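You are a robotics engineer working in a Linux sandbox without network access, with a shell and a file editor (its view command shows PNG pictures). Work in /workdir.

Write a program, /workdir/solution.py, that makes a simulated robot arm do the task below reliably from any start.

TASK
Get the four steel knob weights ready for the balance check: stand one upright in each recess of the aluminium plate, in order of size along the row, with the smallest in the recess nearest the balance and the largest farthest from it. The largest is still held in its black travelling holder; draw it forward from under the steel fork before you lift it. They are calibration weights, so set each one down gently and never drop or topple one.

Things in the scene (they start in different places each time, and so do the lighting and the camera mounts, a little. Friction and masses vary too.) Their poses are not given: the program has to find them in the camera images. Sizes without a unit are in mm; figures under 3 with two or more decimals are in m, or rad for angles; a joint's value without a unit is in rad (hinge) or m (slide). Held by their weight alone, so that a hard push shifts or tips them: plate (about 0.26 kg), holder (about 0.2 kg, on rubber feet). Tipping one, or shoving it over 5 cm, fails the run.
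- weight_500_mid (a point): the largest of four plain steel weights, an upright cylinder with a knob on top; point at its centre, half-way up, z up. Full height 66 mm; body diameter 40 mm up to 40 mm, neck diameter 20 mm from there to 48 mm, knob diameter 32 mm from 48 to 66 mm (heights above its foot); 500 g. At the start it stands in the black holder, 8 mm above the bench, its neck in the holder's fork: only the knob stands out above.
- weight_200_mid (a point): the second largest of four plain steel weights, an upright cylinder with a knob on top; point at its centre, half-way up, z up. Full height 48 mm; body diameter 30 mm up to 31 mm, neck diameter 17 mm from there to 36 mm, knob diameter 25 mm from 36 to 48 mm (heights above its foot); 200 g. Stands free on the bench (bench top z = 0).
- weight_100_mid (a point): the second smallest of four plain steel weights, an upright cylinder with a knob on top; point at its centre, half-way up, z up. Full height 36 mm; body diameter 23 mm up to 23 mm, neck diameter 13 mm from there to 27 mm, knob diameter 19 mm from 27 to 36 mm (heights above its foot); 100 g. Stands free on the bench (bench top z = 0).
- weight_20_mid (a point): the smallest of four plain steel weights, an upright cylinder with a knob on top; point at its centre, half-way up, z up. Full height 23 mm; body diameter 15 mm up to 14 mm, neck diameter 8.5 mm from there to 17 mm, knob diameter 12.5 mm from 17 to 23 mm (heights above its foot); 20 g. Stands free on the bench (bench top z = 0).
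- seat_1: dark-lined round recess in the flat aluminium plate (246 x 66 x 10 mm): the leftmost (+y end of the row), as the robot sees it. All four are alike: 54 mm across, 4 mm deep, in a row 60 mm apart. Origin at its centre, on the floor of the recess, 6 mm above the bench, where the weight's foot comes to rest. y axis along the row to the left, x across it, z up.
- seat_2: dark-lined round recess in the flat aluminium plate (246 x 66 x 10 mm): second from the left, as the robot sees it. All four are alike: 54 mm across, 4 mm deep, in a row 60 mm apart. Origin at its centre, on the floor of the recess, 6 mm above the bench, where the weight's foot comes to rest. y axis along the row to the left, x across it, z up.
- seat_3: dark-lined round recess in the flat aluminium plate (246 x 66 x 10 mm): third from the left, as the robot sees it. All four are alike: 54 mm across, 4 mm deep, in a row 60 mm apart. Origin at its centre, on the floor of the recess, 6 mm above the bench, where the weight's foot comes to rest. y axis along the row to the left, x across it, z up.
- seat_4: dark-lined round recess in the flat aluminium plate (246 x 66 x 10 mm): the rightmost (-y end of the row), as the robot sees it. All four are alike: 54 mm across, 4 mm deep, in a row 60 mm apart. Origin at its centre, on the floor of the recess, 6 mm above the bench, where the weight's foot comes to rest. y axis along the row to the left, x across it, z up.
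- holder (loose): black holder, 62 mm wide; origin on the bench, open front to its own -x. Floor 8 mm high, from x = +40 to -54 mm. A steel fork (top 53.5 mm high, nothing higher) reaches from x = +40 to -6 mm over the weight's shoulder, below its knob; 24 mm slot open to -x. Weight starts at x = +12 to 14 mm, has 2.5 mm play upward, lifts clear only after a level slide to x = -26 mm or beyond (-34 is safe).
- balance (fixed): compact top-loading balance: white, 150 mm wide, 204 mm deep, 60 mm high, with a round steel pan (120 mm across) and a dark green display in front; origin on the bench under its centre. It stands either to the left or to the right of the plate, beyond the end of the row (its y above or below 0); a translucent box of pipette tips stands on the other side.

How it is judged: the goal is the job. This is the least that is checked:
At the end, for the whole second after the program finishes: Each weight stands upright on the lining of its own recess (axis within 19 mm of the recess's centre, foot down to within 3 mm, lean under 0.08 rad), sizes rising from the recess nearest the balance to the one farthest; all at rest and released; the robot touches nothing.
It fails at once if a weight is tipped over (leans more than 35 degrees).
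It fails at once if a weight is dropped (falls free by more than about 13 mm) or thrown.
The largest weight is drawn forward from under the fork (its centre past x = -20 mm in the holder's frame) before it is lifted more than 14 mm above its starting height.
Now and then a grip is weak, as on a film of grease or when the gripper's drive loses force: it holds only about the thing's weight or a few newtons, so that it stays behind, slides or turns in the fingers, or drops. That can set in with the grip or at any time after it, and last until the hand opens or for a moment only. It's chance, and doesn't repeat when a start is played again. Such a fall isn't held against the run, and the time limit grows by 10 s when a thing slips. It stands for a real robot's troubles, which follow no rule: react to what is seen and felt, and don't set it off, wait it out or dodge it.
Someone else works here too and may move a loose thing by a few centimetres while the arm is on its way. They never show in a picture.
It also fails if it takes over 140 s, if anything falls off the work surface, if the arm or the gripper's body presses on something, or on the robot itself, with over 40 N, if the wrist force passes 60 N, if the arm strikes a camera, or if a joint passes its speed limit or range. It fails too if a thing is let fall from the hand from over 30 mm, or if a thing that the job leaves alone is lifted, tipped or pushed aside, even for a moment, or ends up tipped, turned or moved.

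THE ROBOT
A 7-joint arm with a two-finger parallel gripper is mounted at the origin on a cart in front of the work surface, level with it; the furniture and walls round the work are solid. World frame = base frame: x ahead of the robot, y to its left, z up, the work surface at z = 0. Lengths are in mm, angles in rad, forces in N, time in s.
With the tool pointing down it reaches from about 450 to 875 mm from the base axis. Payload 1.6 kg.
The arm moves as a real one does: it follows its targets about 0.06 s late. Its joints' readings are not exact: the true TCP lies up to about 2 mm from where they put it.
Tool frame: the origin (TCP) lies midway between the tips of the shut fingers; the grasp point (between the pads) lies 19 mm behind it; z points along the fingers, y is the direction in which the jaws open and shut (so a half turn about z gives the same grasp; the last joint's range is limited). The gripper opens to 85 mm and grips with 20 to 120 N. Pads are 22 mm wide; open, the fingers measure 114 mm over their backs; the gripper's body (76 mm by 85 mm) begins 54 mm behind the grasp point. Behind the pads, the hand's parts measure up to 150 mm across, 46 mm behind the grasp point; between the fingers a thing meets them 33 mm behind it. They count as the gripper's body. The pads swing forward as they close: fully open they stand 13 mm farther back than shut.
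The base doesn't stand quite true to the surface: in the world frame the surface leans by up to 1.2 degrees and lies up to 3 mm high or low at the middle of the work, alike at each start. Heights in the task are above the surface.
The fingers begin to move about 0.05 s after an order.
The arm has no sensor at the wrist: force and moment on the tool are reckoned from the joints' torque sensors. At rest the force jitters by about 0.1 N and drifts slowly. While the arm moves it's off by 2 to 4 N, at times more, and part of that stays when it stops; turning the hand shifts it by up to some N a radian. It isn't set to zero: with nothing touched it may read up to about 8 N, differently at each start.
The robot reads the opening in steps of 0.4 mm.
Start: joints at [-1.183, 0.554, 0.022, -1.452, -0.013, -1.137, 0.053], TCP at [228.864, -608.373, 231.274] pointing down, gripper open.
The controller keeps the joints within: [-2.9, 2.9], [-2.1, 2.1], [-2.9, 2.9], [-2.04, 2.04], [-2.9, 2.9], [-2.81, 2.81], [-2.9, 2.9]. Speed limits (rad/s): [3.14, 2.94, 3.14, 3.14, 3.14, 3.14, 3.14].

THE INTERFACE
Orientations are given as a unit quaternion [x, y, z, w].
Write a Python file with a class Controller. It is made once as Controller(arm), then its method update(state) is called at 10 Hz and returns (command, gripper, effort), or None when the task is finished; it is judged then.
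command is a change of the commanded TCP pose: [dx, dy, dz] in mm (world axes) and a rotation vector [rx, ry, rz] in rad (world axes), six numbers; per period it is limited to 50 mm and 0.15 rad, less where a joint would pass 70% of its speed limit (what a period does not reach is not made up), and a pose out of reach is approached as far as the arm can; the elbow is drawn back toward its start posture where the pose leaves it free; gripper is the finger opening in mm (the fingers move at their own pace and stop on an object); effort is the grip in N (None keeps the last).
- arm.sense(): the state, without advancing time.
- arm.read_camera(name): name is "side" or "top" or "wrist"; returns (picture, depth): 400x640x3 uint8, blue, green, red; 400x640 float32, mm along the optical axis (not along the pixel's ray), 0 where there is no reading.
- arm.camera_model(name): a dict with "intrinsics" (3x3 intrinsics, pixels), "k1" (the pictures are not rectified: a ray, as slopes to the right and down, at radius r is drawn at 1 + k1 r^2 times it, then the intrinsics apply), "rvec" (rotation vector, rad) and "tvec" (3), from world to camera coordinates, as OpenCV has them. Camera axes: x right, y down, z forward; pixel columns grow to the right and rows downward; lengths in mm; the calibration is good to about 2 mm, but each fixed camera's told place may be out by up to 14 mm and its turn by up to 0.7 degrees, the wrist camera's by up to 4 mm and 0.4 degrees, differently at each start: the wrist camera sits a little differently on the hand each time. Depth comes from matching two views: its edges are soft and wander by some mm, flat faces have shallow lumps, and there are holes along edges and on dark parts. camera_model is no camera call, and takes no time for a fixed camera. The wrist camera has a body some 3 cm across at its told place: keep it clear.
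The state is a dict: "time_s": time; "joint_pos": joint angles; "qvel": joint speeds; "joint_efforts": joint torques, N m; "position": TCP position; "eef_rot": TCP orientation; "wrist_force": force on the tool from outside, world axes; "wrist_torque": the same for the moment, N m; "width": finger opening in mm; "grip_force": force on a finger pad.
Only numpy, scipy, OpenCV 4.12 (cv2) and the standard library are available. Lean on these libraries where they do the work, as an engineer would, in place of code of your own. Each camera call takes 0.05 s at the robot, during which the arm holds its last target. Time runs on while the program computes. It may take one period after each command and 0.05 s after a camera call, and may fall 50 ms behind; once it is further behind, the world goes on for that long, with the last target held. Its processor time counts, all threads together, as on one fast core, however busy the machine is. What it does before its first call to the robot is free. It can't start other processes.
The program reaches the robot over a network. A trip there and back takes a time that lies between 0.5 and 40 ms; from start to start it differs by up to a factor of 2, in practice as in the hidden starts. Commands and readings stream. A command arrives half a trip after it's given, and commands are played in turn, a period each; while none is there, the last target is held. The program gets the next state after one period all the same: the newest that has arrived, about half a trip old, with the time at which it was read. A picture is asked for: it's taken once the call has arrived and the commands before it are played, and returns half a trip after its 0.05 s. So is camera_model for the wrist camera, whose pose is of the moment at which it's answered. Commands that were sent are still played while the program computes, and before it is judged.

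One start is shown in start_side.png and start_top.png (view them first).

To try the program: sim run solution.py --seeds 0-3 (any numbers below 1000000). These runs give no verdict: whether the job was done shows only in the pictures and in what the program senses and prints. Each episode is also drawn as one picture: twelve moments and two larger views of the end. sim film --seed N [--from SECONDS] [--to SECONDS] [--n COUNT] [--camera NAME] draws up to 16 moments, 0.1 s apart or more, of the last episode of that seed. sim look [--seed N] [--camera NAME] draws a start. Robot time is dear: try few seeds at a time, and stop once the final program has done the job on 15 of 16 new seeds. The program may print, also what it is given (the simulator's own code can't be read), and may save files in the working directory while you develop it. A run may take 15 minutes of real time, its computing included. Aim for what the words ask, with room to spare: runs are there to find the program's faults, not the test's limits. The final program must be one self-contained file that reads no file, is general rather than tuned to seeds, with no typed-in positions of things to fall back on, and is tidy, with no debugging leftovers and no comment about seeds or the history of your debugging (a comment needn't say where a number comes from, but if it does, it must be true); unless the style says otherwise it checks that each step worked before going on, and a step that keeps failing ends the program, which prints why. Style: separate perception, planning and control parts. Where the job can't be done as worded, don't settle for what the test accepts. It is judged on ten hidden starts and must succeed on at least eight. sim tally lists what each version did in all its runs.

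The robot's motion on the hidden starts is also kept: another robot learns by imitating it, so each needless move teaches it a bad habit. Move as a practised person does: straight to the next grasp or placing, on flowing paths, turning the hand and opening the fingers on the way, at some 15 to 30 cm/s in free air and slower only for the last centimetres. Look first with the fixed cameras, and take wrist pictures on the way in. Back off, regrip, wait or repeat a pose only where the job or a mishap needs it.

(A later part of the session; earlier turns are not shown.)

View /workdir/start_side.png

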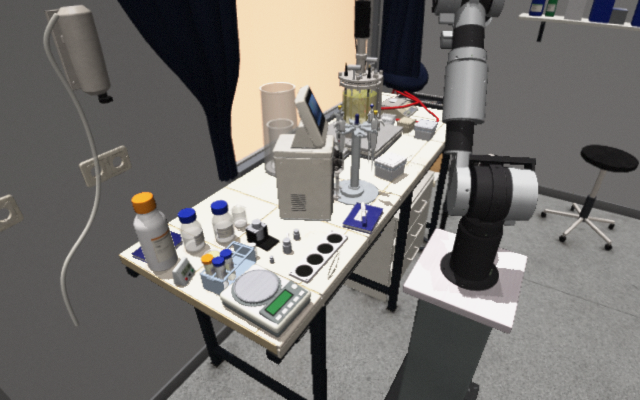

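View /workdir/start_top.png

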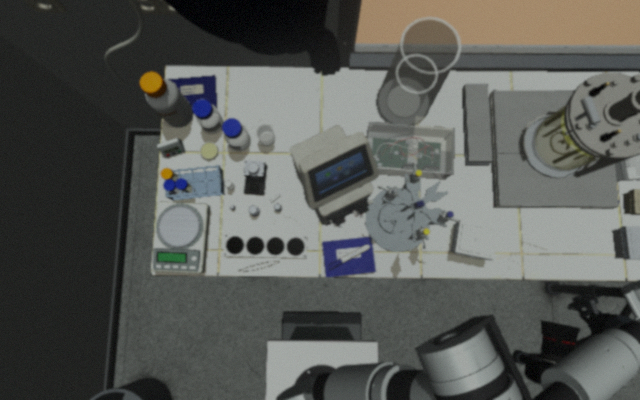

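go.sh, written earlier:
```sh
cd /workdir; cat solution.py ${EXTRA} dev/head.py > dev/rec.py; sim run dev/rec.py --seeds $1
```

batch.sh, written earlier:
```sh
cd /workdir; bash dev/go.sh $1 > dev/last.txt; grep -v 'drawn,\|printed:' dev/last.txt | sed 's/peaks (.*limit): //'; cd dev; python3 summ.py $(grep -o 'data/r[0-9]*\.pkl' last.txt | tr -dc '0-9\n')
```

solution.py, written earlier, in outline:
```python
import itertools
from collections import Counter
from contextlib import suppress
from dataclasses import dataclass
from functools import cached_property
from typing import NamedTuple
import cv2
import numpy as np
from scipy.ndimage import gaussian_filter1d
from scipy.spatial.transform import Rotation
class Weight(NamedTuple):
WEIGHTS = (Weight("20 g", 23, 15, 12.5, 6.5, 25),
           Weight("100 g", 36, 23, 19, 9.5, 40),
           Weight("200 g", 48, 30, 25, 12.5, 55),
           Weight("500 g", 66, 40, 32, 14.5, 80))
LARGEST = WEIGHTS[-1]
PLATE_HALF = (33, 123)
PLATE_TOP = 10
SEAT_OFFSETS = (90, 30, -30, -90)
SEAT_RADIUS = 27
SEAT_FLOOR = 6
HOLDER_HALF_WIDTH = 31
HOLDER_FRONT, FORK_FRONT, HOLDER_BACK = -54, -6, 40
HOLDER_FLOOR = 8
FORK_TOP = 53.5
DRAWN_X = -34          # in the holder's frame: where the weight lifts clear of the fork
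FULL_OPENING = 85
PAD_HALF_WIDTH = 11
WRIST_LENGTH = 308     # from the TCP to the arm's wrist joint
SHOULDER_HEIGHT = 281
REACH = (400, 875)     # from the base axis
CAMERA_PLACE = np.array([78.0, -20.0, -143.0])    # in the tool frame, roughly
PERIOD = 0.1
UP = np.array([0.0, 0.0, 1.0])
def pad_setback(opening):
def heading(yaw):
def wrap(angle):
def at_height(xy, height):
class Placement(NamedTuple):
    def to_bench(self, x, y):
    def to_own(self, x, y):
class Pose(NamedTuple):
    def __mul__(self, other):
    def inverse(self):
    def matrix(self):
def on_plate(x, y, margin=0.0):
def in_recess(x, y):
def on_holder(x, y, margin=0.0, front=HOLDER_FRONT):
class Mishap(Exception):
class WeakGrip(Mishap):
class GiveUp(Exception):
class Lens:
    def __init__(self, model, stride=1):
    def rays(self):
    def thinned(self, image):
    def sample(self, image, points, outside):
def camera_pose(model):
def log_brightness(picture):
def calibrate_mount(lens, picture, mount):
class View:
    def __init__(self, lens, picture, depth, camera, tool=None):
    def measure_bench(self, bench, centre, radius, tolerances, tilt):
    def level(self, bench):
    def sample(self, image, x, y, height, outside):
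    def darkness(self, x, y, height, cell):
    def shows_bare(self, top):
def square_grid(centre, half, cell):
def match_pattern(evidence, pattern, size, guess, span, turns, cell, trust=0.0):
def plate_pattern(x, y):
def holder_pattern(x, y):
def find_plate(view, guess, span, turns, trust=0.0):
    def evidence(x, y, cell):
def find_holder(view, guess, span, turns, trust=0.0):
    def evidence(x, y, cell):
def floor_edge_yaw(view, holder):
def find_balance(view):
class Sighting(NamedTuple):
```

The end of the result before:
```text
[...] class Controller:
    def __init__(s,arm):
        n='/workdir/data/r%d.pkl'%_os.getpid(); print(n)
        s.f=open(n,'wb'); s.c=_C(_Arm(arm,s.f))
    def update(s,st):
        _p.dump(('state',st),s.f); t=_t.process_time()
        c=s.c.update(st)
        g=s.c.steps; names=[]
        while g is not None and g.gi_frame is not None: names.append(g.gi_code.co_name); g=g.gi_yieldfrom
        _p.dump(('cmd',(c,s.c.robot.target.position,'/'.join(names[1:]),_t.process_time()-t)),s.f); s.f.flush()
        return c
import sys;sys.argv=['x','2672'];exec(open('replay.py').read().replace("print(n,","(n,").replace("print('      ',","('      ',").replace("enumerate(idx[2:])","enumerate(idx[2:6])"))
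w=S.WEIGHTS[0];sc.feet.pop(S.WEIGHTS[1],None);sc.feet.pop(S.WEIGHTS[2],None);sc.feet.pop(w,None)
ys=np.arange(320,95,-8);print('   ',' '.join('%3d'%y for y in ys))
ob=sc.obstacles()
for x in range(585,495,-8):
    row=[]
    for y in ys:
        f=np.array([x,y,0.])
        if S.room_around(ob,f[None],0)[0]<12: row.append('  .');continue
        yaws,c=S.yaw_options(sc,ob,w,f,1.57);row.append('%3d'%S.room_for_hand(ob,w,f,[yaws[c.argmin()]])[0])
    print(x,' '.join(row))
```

```bash
cd /workdir && tail -5 solution.py; python3 -c "import solution" && md5sum solution.py && sim run solution.py --seeds 100-103 2>&1 | tee dev/final_a.txt
```

```text
        try:
            return next(self.steps, None)
        except (GiveUp, Mishap) as reason:
            print(f"Stopped: {reason}")
            return None
f00f939f3c143cd05bb17cbb60682470  solution.py
seed 100: ran (27.93 s, 0.07 s of it while the program computed)
  peaks (forces smoothed over 0.04 s; joint_speed as a share of its limit): {'wrist_N': 8.56, 'joint_speed': 0.31}
seed 101: ran (34.34 s, 0.08 s of it while the program computed)
  peaks (forces smoothed over 0.04 s; joint_speed as a share of its limit): {'wrist_N': 7.53, 'joint_speed': 0.32}
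  printed:
    10.9 s: the grip on the 100 g weight has gone weak
    11.1 s: the 100 g weight slipped from the fingers
    13.9 s: the grip on the 100 g weight has gone weak
    14.1 s: the 100 g weight slipped from the fingers
seed 102: ran (29.56 s, 0.13 s of it while the program computed)
  peaks (forces smoothed over 0.04 s; joint_speed as a share of its limit): {'wrist_N': 24.16, 'joint_speed': 0.31}; upsets: ['weight_20 was moved 26 mm at 4.3 s']
seed 103: ran (27.8 s, 0.08 s of it while the program computed)
  peaks (forces smoothed over 0.04 s; joint_speed as a share of its limit): {'wrist_N': 9.51, 'joint_speed': 0.35}; upsets: ['weight_20 was moved 18 mm at 3.8 s']
seed 100 drawn, picture: /workdir/pics/film_49_100.png
seed 101 drawn, picture: /workdir/pics/film_49_101.png
seed 102 drawn, picture: /workdir/pics/film_49_102.png
seed 103 drawn, picture: /workdir/pics/film_49_103.png
4 run
```

View /workdir/pics/film_49_102.png

View /workdir/pics/film_49_101.png

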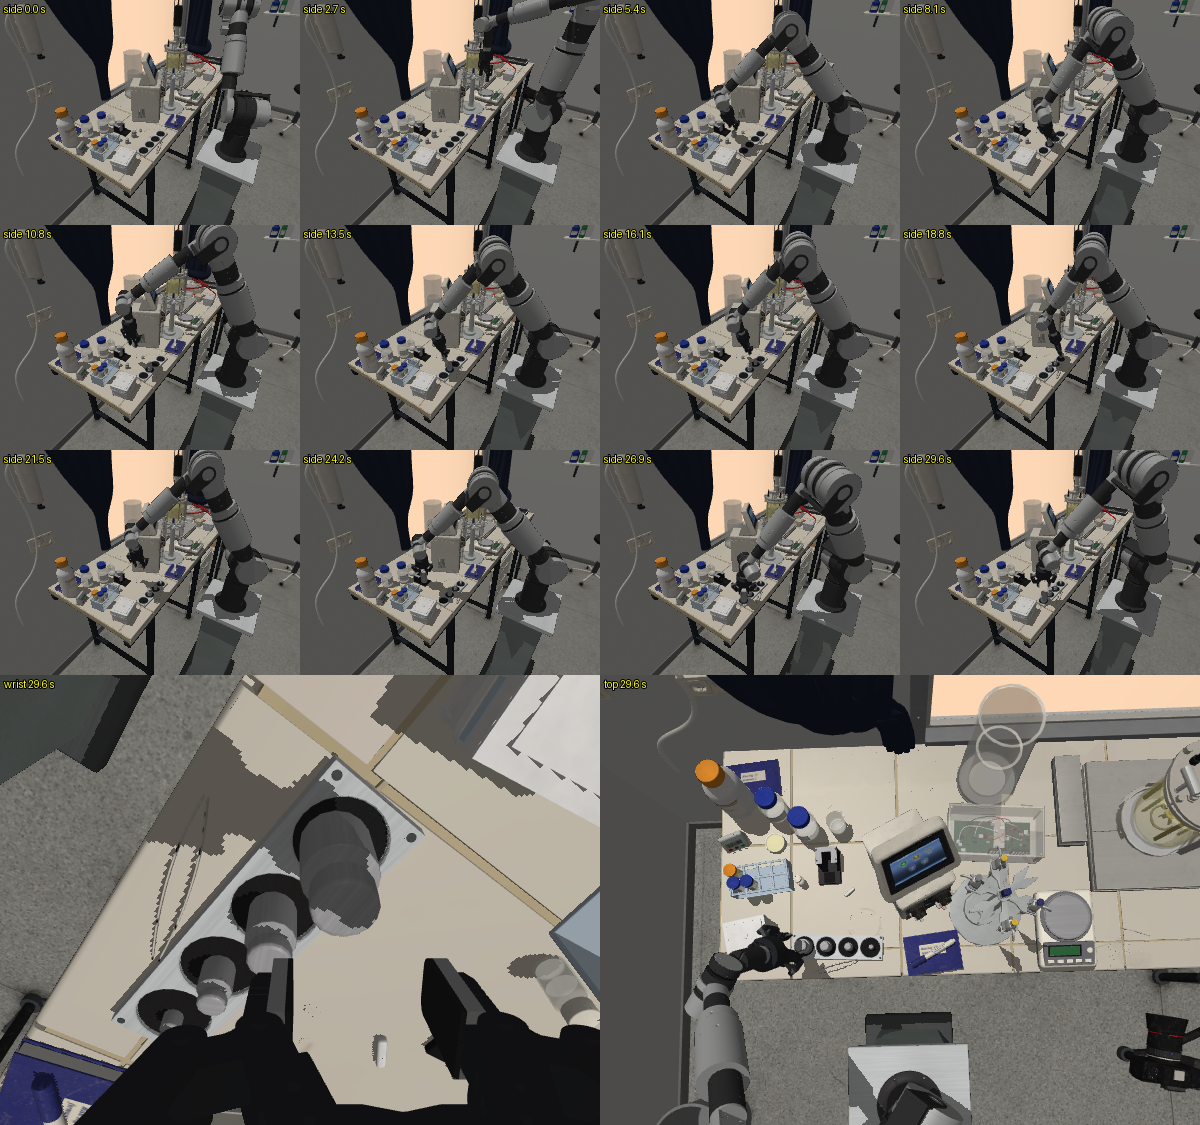

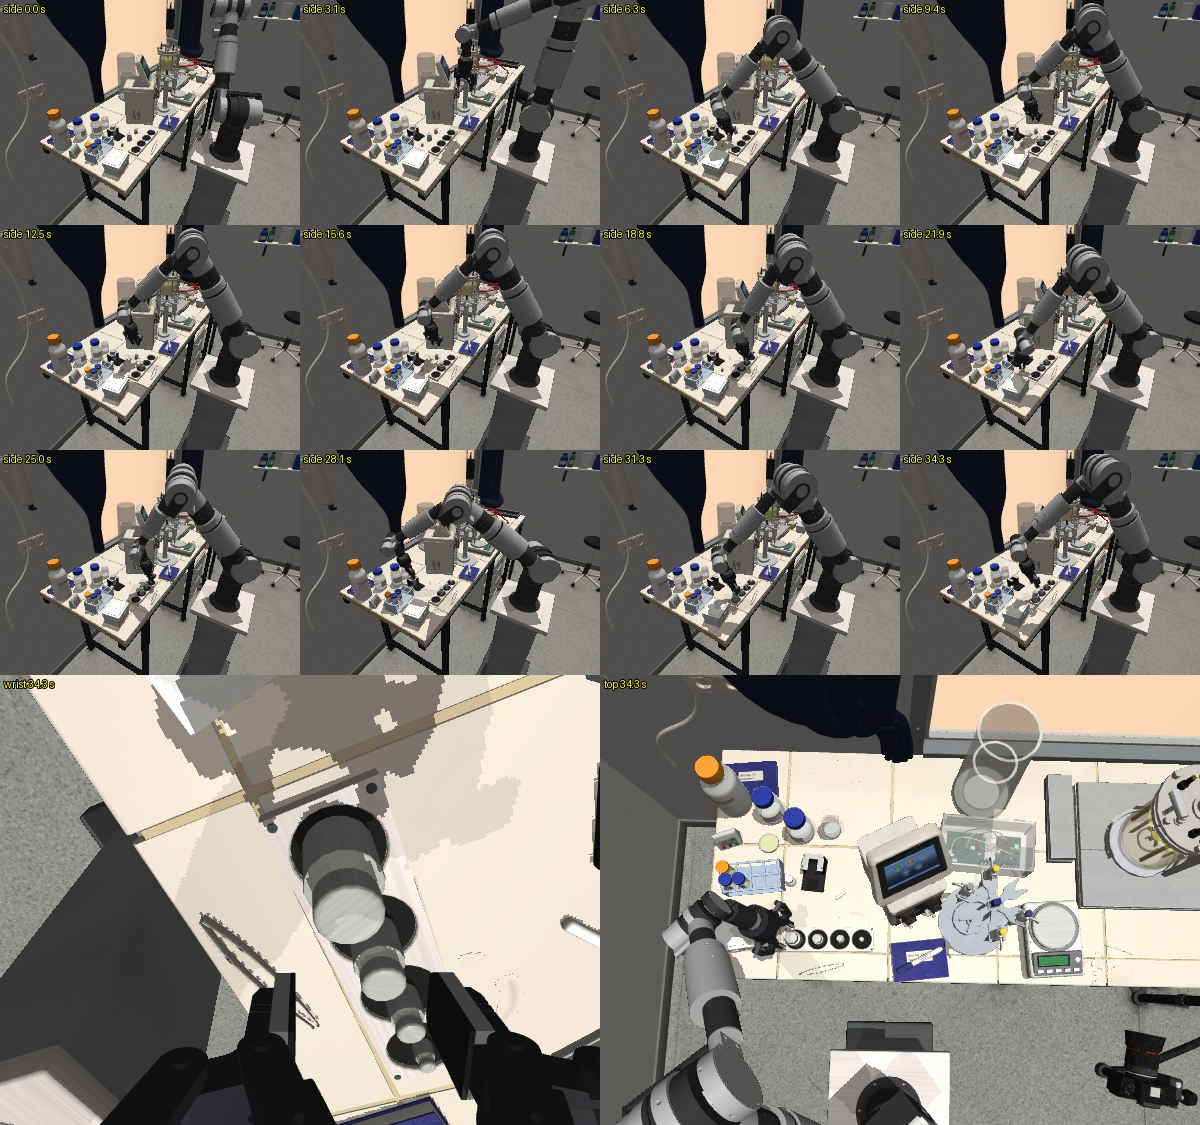

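```bash
cd /workdir && sim film --seed 101 --from 10.0 --to 14.5 --n 16 --camera wrist; cat dev/go.sh; cat dev/show.py; cat dev/summ.py
```

```text
picture: /workdir/pics/part_2_101.png
cd /workdir; cat solution.py ${EXTRA} dev/head.py > dev/rec.py; sim run dev/rec.py --seeds $1
import sys,pickle,numpy as np
np.set_printoptions(precision=1,suppress=True,linewidth=200,floatmode='fixed')
def load(n):
    f=open('/workdir/data/r%s.pkl'%n,'rb');o=[]
    try:
        while 1:o.append(pickle.load(f))
    except Exception: return o
if __name__=='__main__':
    a,b=(float(sys.argv[2]),float(sys.argv[3])) if len(sys.argv)>2 else (0,999)
    pic='';last=0
    for k,v in load(sys.argv[1]):
        if k=='state':st=v
        if k=='pic':pic='PIC'
        if k=='cmd':
            if a<=st['time_s']<=b and v[0] is not None: print('%6.2f'%st['time_s'],st['position'],v[1]-st['position'],'v%3.0f'%(10*np.linalg.norm(v[0][0][:3])),'F',st['wrist_force'],'w%.1f/%.0f g%.0f'%(st['width'],v[0][1],st['grip_force']),'q3,4 %.2f %.2f'%tuple(st['joint_pos'][2:4]),v[2],pic,'%.0fms'%(1000*v[3]) if v[3]>.02 else '')
            pic=''
# per-run summary: landing forces, grip forces, draw forces
from show import *
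for n in sys.argv[1:]:
    T=[];
    for k,v in load(n):
        if k=='state':st=v
        if k=='cmd' and v[0] is not None:T.append((st,v))
    out=[];creep=0
    for i in range(1,len(T)-2):
        a,b=T[i-1][1][2],T[i][1][2]
        if b.endswith('set_down'):creep+=1
        if 'set_down/set_jaws' in b and 'set_down/set_jaws' not in a:
            out.append('land %.1fN creep%d'%(max(T[j][0]['wrist_force'][2] for j in (i,i+1))-np.median([T[j][0]['wrist_force'][2] for j in range(i-creep-5,i-creep)]),creep));creep=0
        if 'carry' in b and 'carry' not in a:
            j=i
            while j<len(T) and 'carry' in T[j][1][2]:j+=1
            g=[T[k][0]['grip_force'] for k in range(i,j)]
            out.append('| w%.1f g%.0f-%.0f %.1fs'%(T[i][0]['width'],min(g),max(g),(j-i)/10))
            if T[i][0]['width']>26: out.append('draw %s'%np.array([T[k][0]['wrist_force']-T[i-6][0]['wrist_force'] for k in range(i+1,i+6)])[:,[0,2]].T.round(0).astype(int).tolist())
    print(n,' '.join(out),'q3 %.2f q7 %.2f'%tuple(min(t[0]['joint_pos'][j] for t in T) for j in (2,6)))
```

View /workdir/pics/part_2_101.png

```bash
cd /workdir && df -h . | tail -1; du -sh data; bash dev/batch.sh 101-102
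```

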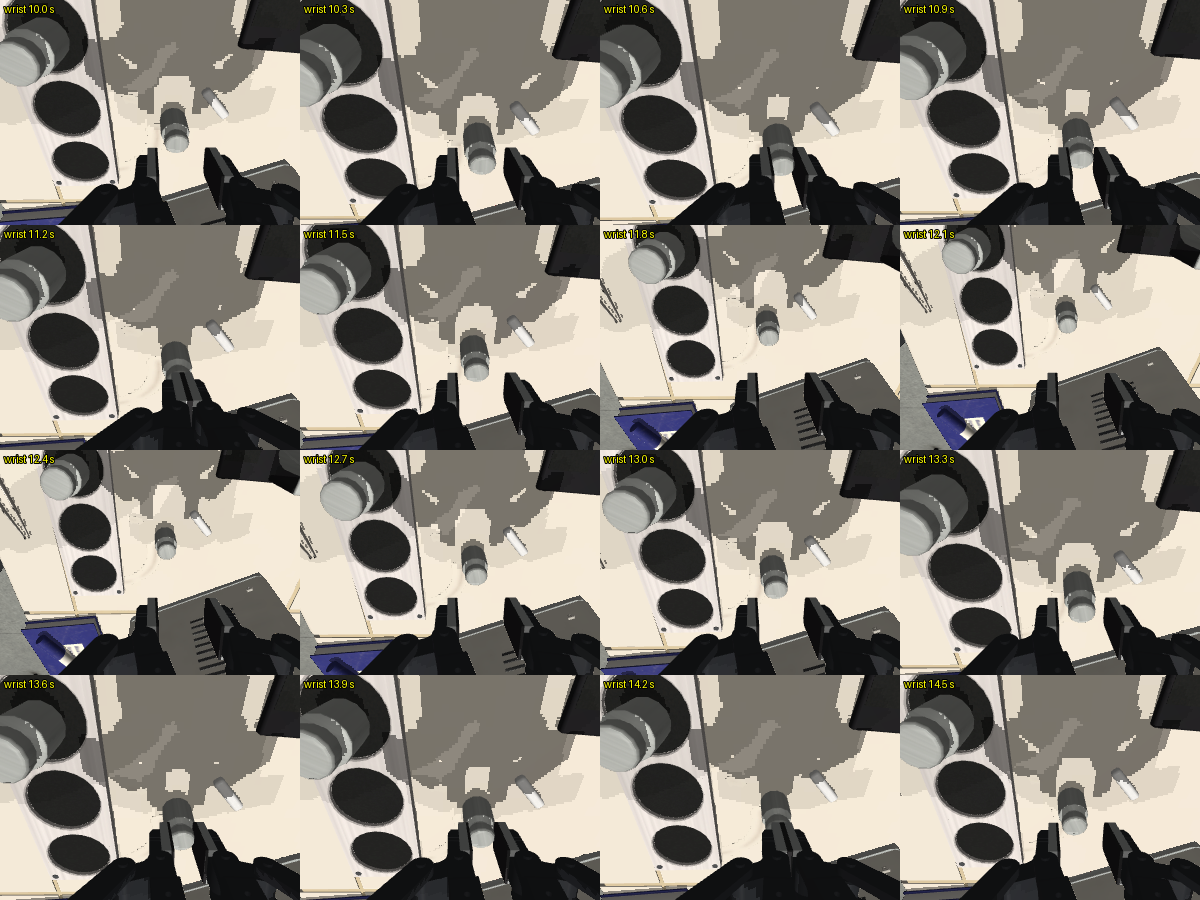

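```text
/dev/vda        252G  3.2G   78G   4% /
703M	data
seed 101: ran (28.0 s, 0.05 s of it while the program computed)
  {'wrist_N': 9.22, 'joint_speed': 0.32}
    /workdir/data/r3318.pkl
seed 102: ran (29.62 s)
  {'wrist_N': 9.89, 'joint_speed': 0.31}; upsets: ['weight_20 was moved 26 mm at 4.2 s']
    /workdir/data/r3319.pkl
2 run
3318 | w22.4 g54-54 1.1s land 3.8N creep3 | w16.4 g39-39 1.2s land 1.1N creep6 | w10.3 g24-24 1.9s land 1.0N creep7 | w28.8 g79-79 2.3s draw [[2, 2, 0, 1, 0], [-2, -2, -4, -5, -5]] land 4.8N creep6 q3 -0.23 q7 -1.08
3319 | w22.4 g54-54 1.4s land 1.7N creep4 | w16.7 g39-39 1.8s land 0.8N creep4 | w10.3 g24-24 1.2s land 0.8N creep7 | w28.8 g79-80 2.5s draw [[1, 2, 0, 1, 1], [-6, -4, -7, -6, -6]] land 5.1N creep6 q3 -0.29 q7 -1.51
```

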